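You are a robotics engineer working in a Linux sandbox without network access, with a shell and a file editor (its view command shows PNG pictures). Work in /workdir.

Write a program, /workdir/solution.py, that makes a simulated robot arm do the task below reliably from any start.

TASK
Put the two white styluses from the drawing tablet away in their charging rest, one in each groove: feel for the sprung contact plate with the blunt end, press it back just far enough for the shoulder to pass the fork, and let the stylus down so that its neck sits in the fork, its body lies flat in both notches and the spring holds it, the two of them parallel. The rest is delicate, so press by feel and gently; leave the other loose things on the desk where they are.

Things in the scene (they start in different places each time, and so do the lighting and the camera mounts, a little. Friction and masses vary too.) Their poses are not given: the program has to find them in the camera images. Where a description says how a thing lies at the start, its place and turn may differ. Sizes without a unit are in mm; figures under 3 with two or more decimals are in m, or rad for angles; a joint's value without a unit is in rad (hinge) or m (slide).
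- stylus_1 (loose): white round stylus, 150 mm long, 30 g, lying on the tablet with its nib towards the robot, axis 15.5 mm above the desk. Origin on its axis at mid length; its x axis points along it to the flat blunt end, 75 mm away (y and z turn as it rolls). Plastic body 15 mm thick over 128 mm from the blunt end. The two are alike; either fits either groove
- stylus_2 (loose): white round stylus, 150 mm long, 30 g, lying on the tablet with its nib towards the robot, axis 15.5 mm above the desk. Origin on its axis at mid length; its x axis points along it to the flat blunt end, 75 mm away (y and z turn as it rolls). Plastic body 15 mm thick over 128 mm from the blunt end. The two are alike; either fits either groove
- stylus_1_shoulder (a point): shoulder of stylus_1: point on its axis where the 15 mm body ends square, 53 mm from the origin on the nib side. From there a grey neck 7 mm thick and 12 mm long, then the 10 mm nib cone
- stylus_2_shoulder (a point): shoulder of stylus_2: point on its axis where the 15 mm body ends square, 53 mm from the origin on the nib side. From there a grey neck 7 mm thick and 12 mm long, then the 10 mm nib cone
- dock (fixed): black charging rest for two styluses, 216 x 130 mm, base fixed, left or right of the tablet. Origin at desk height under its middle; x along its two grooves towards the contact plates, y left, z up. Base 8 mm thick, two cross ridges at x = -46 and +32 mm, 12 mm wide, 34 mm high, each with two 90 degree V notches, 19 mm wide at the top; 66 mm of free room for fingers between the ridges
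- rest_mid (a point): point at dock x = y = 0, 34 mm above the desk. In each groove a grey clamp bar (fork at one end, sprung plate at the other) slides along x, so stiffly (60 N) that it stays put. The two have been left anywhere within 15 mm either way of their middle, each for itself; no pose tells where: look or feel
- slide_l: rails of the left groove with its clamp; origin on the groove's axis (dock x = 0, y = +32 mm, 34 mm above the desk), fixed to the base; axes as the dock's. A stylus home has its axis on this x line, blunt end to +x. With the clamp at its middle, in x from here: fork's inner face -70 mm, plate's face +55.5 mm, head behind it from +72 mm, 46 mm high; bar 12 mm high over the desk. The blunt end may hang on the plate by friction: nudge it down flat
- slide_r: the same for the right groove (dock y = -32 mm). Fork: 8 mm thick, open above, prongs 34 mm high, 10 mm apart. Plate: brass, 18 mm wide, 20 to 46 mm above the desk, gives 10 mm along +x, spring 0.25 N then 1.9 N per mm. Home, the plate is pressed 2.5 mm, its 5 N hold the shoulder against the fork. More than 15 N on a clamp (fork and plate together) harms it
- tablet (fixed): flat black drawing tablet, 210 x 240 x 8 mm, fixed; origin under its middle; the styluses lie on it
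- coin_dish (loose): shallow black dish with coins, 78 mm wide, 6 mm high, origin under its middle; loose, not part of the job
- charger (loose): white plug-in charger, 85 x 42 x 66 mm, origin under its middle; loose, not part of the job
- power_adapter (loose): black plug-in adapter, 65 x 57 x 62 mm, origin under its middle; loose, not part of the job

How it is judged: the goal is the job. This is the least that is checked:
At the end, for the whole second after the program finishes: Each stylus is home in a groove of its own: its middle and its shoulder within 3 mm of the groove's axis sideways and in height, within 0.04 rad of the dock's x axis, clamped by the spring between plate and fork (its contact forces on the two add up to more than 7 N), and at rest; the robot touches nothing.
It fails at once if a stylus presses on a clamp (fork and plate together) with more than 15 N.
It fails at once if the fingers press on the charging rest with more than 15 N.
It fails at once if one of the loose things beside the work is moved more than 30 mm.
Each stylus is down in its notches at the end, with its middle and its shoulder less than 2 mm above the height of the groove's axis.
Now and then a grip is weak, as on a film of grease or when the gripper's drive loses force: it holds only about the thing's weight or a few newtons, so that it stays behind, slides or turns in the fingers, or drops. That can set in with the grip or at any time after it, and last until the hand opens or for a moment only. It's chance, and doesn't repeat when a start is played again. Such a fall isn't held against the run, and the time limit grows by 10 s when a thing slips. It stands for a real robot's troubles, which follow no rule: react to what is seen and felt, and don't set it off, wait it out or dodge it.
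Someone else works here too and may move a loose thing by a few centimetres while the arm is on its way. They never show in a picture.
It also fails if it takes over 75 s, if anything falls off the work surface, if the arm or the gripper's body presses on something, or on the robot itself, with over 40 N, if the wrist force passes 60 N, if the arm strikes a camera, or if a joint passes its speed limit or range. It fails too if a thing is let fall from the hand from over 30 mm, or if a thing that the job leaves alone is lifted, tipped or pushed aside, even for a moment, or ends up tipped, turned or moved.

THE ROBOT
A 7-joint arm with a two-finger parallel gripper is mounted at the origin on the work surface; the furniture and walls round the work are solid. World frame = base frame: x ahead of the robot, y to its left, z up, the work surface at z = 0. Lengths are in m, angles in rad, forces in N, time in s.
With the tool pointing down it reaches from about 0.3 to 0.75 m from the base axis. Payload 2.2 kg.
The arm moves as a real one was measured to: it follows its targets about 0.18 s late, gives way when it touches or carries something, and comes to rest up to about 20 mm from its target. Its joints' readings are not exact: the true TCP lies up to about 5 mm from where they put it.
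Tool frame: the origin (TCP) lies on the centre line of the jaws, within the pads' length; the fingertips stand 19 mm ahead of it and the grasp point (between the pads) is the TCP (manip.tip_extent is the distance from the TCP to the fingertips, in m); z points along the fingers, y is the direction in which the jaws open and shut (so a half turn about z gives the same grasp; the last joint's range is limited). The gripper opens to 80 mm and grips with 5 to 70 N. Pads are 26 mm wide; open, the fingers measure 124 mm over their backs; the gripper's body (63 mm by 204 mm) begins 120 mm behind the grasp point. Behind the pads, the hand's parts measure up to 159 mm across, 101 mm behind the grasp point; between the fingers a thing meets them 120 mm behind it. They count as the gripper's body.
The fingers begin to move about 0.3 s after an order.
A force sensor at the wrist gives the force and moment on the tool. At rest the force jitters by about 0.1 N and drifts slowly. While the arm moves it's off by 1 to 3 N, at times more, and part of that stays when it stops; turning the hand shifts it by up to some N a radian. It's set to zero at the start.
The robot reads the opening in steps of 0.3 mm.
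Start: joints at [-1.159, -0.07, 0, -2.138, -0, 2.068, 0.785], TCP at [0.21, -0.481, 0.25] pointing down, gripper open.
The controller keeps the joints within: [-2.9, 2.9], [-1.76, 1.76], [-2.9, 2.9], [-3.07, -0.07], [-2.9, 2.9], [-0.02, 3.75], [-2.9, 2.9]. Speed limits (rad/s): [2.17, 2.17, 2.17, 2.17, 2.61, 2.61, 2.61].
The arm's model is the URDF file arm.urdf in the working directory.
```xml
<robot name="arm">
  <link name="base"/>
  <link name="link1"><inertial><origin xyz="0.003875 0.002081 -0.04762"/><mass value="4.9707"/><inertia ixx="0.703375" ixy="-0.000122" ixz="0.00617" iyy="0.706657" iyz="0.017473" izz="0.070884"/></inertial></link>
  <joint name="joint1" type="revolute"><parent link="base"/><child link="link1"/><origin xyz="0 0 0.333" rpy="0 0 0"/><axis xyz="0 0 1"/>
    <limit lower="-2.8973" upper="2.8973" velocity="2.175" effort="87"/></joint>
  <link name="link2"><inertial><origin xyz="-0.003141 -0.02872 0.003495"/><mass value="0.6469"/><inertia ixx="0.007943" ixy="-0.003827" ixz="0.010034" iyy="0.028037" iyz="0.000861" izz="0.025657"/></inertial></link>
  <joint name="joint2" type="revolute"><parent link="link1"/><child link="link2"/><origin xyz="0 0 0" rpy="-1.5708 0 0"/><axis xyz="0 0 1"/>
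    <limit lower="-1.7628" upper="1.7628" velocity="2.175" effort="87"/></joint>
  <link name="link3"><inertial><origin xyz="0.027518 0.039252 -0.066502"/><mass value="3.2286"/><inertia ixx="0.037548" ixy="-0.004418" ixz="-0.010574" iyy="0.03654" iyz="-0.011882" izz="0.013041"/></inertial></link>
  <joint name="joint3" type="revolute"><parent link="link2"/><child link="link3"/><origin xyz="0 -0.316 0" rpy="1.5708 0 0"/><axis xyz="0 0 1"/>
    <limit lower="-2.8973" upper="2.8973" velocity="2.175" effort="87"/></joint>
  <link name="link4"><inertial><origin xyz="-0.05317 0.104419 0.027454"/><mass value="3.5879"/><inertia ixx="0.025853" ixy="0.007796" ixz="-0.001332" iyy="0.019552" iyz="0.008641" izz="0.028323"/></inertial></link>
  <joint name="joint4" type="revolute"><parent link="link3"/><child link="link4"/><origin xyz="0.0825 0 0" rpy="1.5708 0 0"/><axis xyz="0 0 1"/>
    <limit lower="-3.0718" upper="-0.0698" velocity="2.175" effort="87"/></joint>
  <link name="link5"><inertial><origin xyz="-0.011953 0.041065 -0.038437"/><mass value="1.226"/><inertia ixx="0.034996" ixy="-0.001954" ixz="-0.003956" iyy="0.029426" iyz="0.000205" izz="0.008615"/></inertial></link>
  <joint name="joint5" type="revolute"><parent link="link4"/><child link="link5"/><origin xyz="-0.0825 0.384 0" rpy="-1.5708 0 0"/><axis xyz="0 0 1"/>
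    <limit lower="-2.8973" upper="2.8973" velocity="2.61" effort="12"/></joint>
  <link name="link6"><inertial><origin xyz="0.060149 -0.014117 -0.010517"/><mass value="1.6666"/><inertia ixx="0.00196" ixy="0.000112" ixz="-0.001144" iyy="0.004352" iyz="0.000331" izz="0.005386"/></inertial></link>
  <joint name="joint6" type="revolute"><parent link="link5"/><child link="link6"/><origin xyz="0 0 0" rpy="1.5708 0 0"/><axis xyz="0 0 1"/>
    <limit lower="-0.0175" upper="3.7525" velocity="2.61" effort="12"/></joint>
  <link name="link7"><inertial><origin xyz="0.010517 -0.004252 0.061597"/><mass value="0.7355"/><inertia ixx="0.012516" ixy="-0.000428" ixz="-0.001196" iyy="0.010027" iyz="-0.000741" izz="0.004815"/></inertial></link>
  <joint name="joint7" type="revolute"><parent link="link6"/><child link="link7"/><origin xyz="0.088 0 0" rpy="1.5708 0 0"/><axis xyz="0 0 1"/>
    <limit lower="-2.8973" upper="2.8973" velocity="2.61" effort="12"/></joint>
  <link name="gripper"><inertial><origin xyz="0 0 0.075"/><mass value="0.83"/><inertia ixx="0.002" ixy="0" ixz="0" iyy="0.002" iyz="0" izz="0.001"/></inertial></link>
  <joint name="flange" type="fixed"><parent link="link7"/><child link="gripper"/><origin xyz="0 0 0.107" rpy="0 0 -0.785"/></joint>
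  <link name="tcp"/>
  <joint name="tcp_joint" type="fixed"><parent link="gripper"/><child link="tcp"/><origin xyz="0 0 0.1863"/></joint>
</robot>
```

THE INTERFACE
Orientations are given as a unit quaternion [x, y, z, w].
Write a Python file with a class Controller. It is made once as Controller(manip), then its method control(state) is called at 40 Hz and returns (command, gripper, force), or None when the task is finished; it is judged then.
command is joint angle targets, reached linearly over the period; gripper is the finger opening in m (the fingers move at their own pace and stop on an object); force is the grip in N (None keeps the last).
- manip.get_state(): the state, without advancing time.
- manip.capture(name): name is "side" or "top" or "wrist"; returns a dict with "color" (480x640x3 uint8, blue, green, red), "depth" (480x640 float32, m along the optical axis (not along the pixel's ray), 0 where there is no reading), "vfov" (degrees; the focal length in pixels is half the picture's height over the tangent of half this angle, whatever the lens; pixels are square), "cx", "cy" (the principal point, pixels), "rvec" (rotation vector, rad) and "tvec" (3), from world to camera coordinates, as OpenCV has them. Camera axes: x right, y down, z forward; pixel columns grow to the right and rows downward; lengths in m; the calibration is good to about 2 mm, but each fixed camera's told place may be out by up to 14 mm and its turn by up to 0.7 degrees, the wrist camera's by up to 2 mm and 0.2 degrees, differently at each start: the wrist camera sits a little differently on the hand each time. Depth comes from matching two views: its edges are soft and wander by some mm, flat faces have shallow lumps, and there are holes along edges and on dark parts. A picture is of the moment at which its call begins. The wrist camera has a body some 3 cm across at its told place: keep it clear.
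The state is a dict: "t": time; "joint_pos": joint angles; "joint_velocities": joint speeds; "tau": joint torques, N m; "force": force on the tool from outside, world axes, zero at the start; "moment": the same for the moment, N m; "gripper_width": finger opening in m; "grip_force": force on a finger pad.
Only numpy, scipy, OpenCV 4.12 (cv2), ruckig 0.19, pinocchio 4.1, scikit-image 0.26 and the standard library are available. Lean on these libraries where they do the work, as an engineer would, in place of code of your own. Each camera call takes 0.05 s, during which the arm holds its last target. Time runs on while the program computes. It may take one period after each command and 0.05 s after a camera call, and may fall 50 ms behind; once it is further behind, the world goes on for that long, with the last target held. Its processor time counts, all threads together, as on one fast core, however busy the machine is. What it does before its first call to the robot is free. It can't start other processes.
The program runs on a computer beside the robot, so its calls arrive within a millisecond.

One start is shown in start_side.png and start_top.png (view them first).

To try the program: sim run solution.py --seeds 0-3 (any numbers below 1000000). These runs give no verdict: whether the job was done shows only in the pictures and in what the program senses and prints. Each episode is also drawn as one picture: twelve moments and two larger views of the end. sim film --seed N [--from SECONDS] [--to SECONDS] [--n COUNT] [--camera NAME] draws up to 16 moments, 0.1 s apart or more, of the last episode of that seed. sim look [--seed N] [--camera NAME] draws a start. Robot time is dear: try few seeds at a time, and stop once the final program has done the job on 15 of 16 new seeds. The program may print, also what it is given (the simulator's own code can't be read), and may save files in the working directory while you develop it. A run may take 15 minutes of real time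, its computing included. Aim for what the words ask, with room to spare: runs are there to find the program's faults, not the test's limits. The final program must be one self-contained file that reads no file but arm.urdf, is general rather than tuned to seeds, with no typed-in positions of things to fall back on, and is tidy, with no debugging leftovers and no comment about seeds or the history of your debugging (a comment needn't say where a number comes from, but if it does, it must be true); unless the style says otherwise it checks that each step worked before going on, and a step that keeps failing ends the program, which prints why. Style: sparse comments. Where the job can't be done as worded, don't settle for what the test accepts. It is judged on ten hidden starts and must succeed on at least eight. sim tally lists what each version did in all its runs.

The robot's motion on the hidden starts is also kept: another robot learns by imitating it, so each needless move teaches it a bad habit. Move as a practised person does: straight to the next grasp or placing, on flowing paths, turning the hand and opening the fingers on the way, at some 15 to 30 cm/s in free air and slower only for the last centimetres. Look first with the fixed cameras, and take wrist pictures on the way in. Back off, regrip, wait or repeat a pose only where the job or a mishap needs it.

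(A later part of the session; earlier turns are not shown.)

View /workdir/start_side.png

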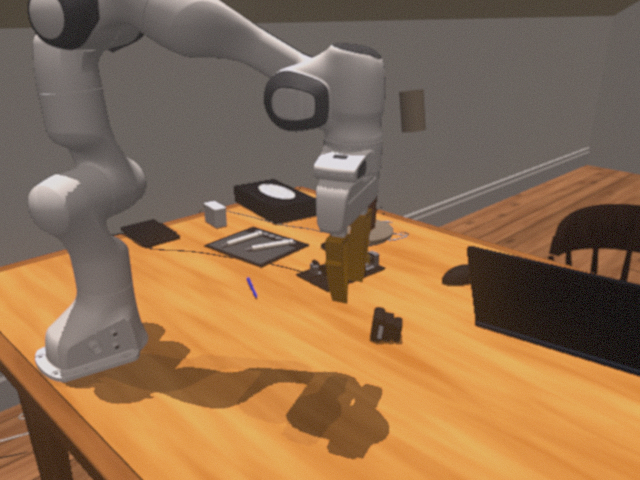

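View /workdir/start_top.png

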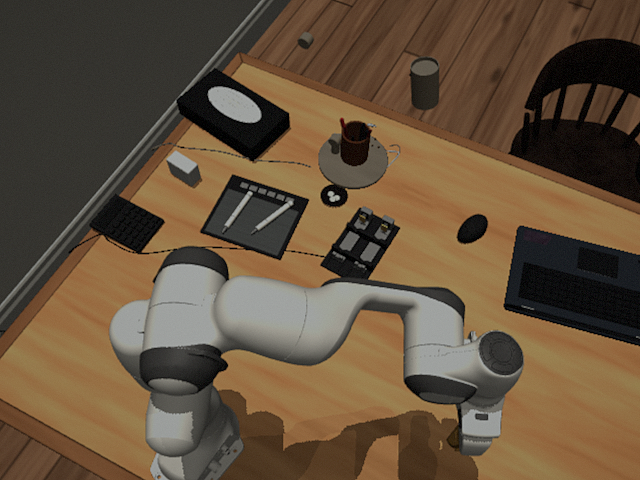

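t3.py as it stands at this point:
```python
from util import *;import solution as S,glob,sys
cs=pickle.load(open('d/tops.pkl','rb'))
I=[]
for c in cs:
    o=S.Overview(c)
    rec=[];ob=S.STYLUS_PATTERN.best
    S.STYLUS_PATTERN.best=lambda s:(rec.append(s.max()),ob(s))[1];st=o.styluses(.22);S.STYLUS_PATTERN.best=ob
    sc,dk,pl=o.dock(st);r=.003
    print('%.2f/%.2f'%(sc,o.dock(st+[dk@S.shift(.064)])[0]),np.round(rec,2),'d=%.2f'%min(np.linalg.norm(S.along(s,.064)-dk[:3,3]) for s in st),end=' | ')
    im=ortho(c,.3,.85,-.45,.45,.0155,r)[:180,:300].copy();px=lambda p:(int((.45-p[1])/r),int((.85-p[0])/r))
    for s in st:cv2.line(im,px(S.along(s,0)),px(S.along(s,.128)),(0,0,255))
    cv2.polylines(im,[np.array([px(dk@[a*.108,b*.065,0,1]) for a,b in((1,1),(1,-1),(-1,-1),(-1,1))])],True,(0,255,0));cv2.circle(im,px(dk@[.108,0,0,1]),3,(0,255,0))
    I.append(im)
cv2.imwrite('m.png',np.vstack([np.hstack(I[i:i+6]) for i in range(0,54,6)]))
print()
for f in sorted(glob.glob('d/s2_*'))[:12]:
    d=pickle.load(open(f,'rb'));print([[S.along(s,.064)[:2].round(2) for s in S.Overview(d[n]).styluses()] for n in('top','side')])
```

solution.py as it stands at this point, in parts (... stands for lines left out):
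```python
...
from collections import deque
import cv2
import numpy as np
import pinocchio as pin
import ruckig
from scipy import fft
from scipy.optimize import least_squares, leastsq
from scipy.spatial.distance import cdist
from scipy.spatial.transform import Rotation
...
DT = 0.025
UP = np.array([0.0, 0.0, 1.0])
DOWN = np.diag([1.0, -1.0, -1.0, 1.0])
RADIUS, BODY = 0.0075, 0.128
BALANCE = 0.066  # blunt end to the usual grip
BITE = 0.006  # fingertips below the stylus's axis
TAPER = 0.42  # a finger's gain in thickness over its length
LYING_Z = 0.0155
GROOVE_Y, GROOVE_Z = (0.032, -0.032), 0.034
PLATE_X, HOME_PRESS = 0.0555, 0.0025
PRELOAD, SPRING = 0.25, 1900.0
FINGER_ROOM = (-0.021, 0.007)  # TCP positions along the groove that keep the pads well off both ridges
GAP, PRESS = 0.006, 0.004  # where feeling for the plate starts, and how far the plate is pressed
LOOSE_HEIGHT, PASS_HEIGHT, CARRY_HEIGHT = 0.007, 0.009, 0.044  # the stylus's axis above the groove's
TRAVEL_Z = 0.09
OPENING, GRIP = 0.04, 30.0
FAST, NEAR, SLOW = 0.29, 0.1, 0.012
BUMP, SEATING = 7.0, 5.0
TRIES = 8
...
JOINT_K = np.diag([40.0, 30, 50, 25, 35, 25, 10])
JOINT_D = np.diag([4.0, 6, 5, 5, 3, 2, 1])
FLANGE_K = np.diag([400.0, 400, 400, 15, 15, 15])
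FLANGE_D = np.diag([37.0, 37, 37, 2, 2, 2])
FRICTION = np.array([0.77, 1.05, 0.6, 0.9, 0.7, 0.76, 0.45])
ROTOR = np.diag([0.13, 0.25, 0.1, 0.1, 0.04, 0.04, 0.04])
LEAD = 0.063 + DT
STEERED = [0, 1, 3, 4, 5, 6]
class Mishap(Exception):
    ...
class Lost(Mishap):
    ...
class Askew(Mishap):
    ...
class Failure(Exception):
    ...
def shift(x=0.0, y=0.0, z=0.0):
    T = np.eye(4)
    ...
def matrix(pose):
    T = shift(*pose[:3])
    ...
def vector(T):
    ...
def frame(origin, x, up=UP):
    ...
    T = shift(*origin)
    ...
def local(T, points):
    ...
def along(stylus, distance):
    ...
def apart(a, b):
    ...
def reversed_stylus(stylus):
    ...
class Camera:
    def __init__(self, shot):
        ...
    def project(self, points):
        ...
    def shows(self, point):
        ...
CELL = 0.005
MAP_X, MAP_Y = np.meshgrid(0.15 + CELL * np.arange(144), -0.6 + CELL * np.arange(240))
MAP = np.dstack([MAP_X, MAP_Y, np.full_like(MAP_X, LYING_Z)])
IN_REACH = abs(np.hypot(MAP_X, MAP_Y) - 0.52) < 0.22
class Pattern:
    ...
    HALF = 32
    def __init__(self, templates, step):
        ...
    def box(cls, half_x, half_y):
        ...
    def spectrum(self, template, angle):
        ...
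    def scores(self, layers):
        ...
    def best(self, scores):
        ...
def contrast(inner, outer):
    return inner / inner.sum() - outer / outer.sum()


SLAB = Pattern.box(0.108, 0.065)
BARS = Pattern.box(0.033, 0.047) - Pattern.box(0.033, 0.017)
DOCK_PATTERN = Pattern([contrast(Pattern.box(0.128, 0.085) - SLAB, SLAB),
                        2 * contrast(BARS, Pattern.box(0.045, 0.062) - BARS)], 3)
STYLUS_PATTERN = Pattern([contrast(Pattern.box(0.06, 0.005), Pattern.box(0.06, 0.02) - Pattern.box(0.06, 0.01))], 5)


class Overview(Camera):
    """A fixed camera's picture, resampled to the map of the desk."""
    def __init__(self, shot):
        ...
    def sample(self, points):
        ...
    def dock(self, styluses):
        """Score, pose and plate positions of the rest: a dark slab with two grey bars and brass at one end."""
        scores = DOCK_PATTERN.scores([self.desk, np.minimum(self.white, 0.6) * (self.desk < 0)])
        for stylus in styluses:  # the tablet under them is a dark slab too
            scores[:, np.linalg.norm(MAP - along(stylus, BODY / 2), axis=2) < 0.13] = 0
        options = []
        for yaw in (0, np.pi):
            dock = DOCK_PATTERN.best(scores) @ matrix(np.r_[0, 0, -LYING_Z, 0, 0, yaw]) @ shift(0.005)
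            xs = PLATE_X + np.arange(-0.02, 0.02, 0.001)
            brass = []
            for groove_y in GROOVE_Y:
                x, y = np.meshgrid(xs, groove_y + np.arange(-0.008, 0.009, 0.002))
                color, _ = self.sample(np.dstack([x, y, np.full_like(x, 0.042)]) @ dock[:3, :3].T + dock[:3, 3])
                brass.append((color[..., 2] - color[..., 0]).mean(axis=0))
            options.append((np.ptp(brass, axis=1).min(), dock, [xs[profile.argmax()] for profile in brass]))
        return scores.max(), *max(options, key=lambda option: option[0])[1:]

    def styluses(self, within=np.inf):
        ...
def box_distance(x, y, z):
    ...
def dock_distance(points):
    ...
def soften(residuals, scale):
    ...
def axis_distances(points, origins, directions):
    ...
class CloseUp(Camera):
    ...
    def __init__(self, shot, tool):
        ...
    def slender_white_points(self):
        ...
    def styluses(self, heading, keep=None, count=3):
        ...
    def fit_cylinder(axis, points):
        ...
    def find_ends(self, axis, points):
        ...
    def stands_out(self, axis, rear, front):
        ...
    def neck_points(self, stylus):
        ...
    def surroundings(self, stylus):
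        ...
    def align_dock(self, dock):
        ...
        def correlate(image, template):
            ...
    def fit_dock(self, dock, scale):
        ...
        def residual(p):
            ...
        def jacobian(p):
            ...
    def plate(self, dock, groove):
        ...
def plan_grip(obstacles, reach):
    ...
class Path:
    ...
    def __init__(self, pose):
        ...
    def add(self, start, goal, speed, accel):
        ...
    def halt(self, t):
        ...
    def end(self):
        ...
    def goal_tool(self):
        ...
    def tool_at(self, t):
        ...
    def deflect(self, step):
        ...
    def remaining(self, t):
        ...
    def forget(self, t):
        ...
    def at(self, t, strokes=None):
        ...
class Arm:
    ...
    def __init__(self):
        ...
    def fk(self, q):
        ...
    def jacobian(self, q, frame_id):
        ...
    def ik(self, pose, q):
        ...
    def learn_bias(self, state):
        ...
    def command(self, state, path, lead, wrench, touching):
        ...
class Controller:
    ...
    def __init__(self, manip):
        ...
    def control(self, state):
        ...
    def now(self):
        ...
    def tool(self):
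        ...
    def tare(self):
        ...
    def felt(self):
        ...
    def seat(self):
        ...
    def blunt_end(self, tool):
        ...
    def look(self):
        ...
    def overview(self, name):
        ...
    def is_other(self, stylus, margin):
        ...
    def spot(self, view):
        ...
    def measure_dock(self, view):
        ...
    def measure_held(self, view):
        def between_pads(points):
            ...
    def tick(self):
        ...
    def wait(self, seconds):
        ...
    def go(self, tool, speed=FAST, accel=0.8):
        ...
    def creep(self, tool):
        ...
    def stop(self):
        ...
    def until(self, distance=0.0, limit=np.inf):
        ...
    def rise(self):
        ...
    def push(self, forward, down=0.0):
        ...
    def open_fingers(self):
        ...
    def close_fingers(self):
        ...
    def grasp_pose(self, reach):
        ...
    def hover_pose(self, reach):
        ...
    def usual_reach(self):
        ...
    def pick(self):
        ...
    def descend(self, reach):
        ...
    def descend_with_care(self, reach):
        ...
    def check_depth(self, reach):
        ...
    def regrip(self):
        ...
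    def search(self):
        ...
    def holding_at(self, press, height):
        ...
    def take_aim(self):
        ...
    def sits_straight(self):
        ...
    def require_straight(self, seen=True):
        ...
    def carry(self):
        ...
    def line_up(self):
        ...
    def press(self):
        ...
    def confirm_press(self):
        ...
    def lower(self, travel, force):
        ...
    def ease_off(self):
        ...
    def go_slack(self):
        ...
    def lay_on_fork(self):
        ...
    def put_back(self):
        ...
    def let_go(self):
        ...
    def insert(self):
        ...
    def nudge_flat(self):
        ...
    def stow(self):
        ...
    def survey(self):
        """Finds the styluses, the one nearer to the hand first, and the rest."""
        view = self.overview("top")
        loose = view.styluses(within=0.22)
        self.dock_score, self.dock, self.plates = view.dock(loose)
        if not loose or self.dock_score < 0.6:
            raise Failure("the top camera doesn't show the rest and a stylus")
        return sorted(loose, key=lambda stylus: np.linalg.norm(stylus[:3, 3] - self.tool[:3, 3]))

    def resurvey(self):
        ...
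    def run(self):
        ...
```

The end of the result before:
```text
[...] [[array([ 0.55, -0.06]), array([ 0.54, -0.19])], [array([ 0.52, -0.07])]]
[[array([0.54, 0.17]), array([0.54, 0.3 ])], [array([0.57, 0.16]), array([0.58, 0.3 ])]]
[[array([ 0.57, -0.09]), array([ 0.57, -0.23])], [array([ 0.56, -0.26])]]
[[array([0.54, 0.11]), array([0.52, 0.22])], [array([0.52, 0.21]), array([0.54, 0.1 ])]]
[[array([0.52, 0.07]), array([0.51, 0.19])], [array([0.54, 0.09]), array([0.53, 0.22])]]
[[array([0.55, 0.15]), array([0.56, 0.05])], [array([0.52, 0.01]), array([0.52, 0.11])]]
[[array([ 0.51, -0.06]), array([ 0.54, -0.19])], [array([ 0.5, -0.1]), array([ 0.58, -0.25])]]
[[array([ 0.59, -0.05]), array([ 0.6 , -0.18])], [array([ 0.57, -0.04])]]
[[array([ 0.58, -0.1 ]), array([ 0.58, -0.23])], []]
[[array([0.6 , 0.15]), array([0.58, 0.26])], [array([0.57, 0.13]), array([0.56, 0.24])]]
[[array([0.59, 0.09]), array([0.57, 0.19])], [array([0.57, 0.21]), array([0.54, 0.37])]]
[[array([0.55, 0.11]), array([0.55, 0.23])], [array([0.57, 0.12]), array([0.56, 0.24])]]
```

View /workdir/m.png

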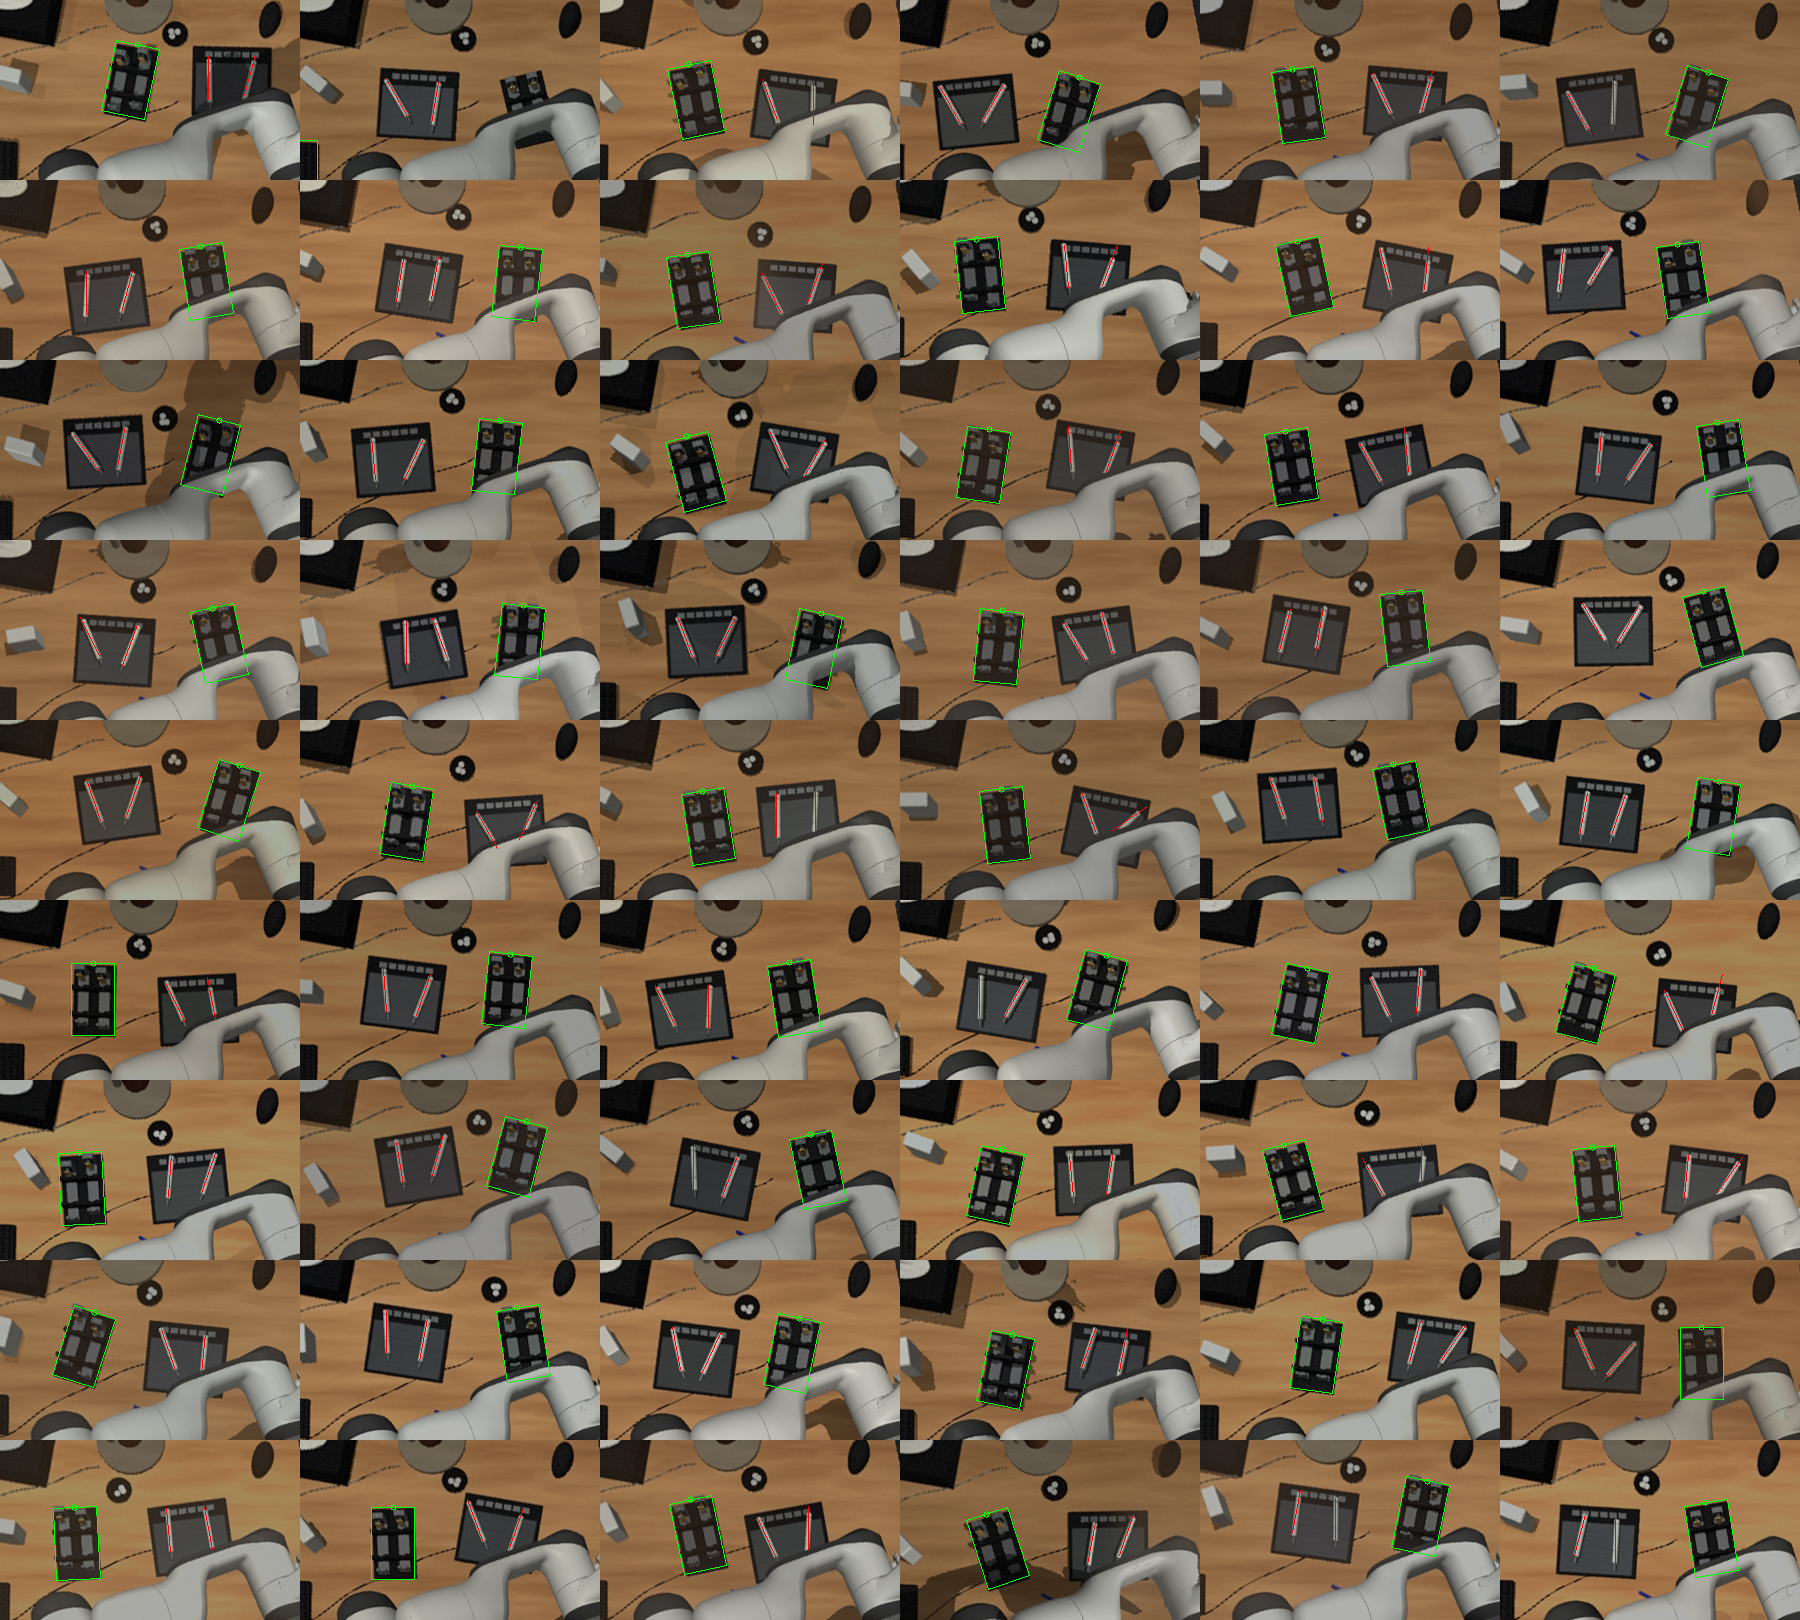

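```bash
cd /workdir; python - <<'E'
s=open('solution.py').read()
def rep(a,b,n=1):
    global s
    assert s.count(a)==n,a
    s=s.replace(a,b)
rep('''                        2 * contrast(BARS, Pattern.box(0.045, 0.062) - BARS)], 3)''','''                        2 * contrast(BARS, Pattern.box(0.045, 0.062) - BARS),
                        0.03 * (Pattern.box(0.1, 0.055) - Pattern.box(0.04, 0.055))], 3)''')
rep('''        scores = DOCK_PATTERN.scores([self.desk, np.minimum(self.white, 0.6) * (self.desk < 0)])
''','''        specks = cv2.morphologyEx(self.desk, cv2.MORPH_TOPHAT, np.ones((5, 5)))
        specks *= (cv2.blur(self.desk, (9, 9)) < -0.5) & (specks > 0.4)
        scores = DOCK_PATTERN.scores([self.desk, np.minimum(self.white, 0.6) * (self.desk < 0), specks])
''')
open('solution.py','w').write(s)
E
sed -i '/^for f in sorted/,$d; s/,np.round(rec,2)//' t3.py; python t3.py
```

View /workdir/m.png

```text
3.96/1.70 d=0.23 | 2.43/2.23 d=0.28 | 3.41/1.89 d=0.22 | 2.95/1.57 d=0.23 | 3.32/1.45 d=0.25 | 2.83/2.80 d=0.25 | 2.18/1.72 d=0.24 | 2.32/2.12 d=0.38 | 3.54/2.37 d=0.24 | 3.78/1.70 d=0.26 | 2.84/1.71 d=0.24 | 3.47/2.31 d=0.25 | 3.48/2.33 d=0.27 | 3.18/1.89 d=0.25 | 4.43/1.97 d=0.26 | 3.09/1.77 d=0.26 | 4.27/2.20 d=0.24 | 3.33/2.01 d=0.25 | 2.07/1.53 d=0.27 | 3.16/1.96 d=0.24 | 2.31/1.77 d=0.27 | 3.96/1.66 d=0.23 | 2.32/2.23 d=0.26 | 3.59/1.83 d=0.25 | 2.99/2.34 d=0.29 | 3.36/1.74 d=0.24 | 4.21/2.05 d=0.21 | 3.90/2.25 d=0.26 | 4.12/1.44 d=0.25 | 2.86/1.70 d=0.29 | 4.03/2.33 d=0.25 | 3.46/1.56 d=0.25 | 3.85/1.92 d=0.26 | 3.25/2.95 d=0.25 | 3.62/1.58 d=0.24 | 3.94/2.13 d=0.26 | 3.82/1.62 d=0.26 | 3.76/1.53 d=0.23 | 3.21/1.80 d=0.27 | 3.49/1.99 d=0.23 | 3.86/1.62 d=0.24 | 3.02/1.37 d=0.27 | 3.89/1.52 d=0.25 | 3.05/2.02 d=0.30 | 3.22/1.51 d=0.24 | 3.38/1.46 d=0.26 | 3.20/1.64 d=0.30 | 2.22/1.11 d=0.25 | 3.24/1.97 d=0.28 | 3.60/2.51 d=0.26 | 3.15/1.68 d=0.20 | 4.07/2.29 d=0.28 | 3.11/1.13 d=0.26 | 3.18/1.76 d=0.29 |
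```

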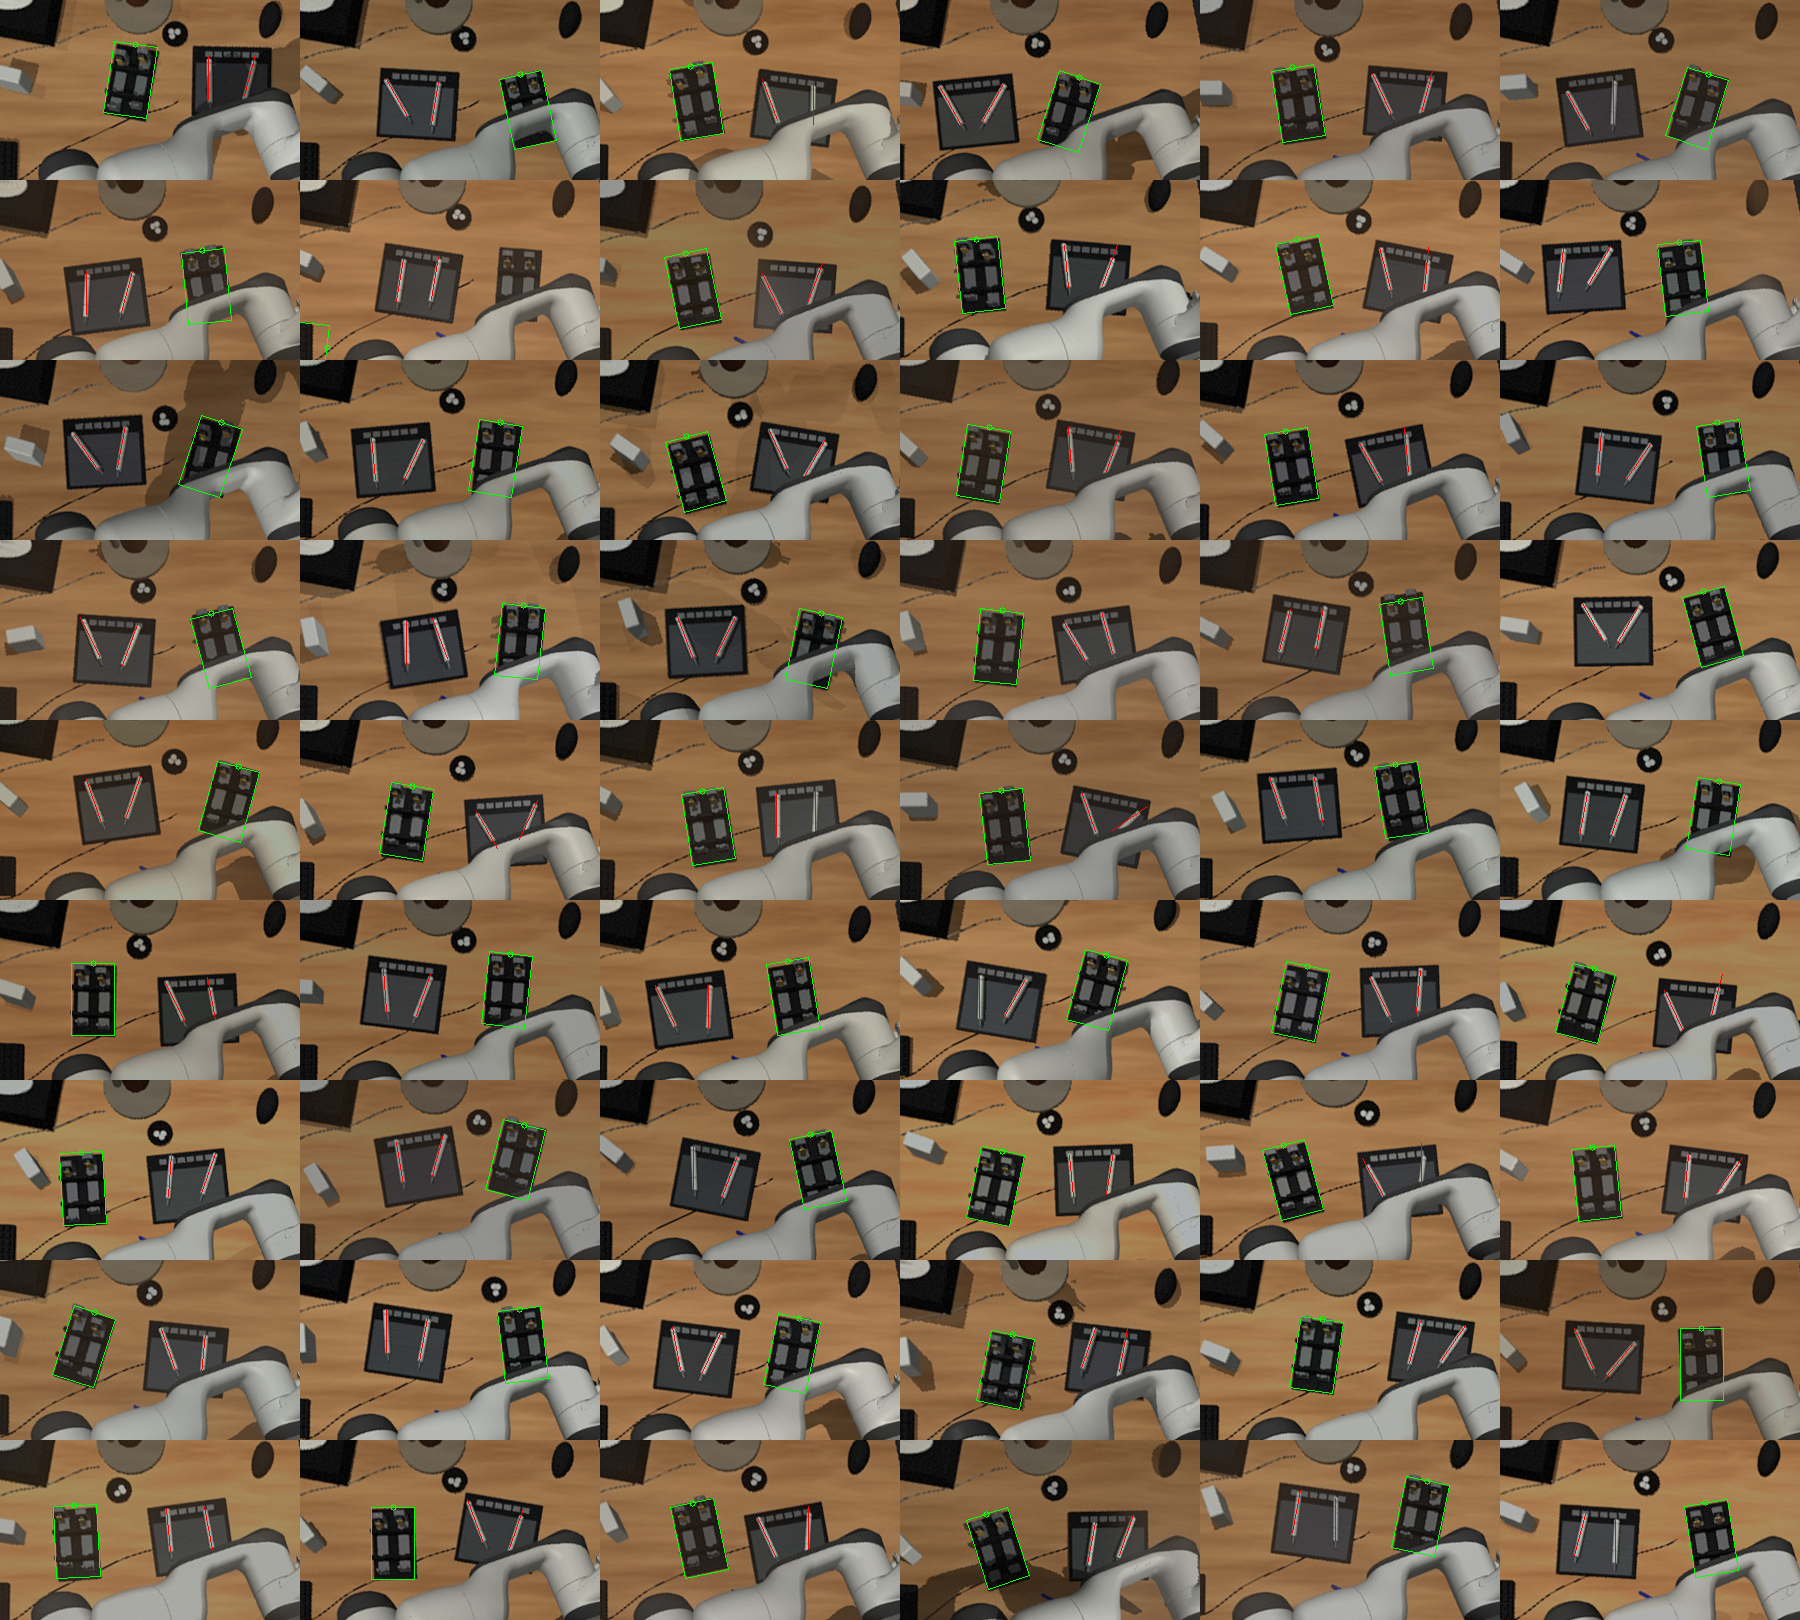

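```bash
cd /workdir; python - <<'E'
s=open('solution.py').read()
def rep(b,a,n=1):
    global s
    assert s.count(a)==n,a
    s=s.replace(a,b)
rep('''                        2 * contrast(BARS, Pattern.box(0.045, 0.062) - BARS)], 3)''','''                        2 * contrast(BARS, Pattern.box(0.045, 0.062) - BARS),
                        0.03 * (Pattern.box(0.1, 0.055) - Pattern.box(0.04, 0.055))], 3)''')
a=s.index('        specks = cv2');b=s.index('        options = []\n        for yaw')
s=s[:a]+'''        scores = DOCK_PATTERN.scores([self.desk, np.minimum(self.white, 0.6) * (self.desk < 0)])
        ahead, aside, _ = abs(MAP - np.mean([along(stylus, BODY / 2) for stylus in styluses], axis=0)).T
        scores *= ((ahead < 0.16) & (aside > 0.16) & (aside < 0.45)).T  # it stands left or right of the tablet
'''+s[b:]
rep('''        if not loose:
            raise Failure("the top camera shows no stylus")
        self.dock_score, self.dock, self.plates = view.dock(loose)
        if self.dock_score < 0.6:
            raise Failure("the top camera doesn't show the rest")
''','''        self.dock_score, self.dock, self.plates = view.dock(loose)
        if not loose or self.dock_score < 0.6:
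            raise Failure("the top camera doesn't show the rest and a stylus")
''')
open('solution.py','w').write(s)
t=open('t3.py').read()
a=t.index("    print('%.2f/");b=t.index('    im=ortho')
t=t[:a]+"""    m=np.mean([S.along(s,.064) for s in st],0);sc2=S.DOCK_PATTERN.scores([o.desk,np.minimum(o.white,.6)*(o.desk<0)]).max(0);d=abs(S.MAP-m);k=(d[...,0]<.16)&(d[...,1]>.16)&(d[...,1]<.45)&(np.linalg.norm(S.MAP-dk[:3,3],axis=2)>.08)
    print('%.2f/%.2f'%(sc,sc2[k].max()),(dk[:2,3]-m[:2]).round(2),end=' | ')
"""+t[b:]
open('t3.py','w').write(t)
E
python t3.py
```

View /workdir/m.png

```text
2.45/1.12 [-0.01  0.3 ] | 1.13/0.83 [ 0.04 -0.32] | 2.27/0.97 [0.   0.29] | 1.75/1.06 [-0.02 -0.29] | 2.16/0.92 [-0.04  0.32] | 1.79/1.14 [-0.  -0.3] | 1.45/1.17 [ 0.03 -0.3 ] | 1.48/0.87 [-0.01 -0.3 ] | 2.15/0.86 [-0.01  0.3 ] | 2.42/1.12 [-0.03  0.33] | 2.09/0.92 [-0.03  0.3 ] | 2.01/1.18 [-0.04 -0.31] | 1.62/1.00 [-0.02 -0.32] | 1.82/1.08 [ 0.01 -0.31] | 2.50/1.07 [-0.05  0.3 ] | 2.08/1.02 [-0.05  0.32] | 2.54/1.07 [-0.03  0.29] | 1.61/1.19 [-0.01 -0.31] | 1.52/1.12 [-0.01 -0.33] | 1.77/1.36 [-0.   -0.29] | 1.23/1.00 [-0.03 -0.33] | 2.19/0.93 [-0.03  0.28] | 1.67/1.01 [ 0.   -0.31] | 2.23/1.12 [-0.01 -0.31] | 1.84/0.99 [-0.01 -0.35] | 2.39/1.03 [0.01 0.3 ] | 2.23/1.05 [-0.04  0.26] | 2.23/0.97 [-0.03  0.31] | 2.21/1.13 [-0.01 -0.31] | 1.56/1.16 [-0.01 -0.34] | 2.51/1.07 [0.  0.3] | 2.26/1.16 [ 0.01 -0.31] | 1.97/1.16 [ 0.02 -0.32] | 2.13/1.05 [ 0.02 -0.3 ] | 2.45/1.00 [-0.03  0.3 ] | 2.43/1.10 [-0.    0.33] | 2.43/1.06 [-0.04  0.32] | 2.02/0.99 [ 0.01 -0.29] | 1.93/1.15 [ 0.01 -0.32] | 2.50/1.15 [-0.03  0.29] | 2.47/1.09 [-0.03  0.31] | 2.21/0.93 [-0.02  0.34] | 2.22/1.00 [0.01 0.31] | 1.94/1.04 [-0.02 -0.35] | 2.02/1.05 [-0.01 -0.29] | 2.42/1.03 [-0.06  0.3 ] | 2.45/0.97 [-0.04  0.35] | 1.71/0.86 [-0.03 -0.3 ] | 2.08/0.91 [-0.04  0.34] | 2.58/1.08 [-0.06  0.31] | 2.13/0.91 [-0.01  0.27] | 2.39/1.11 [-0.03  0.33] | 2.00/1.09 [-0.   -0.31] | 1.99/1.03 [-0.   -0.34] |
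```

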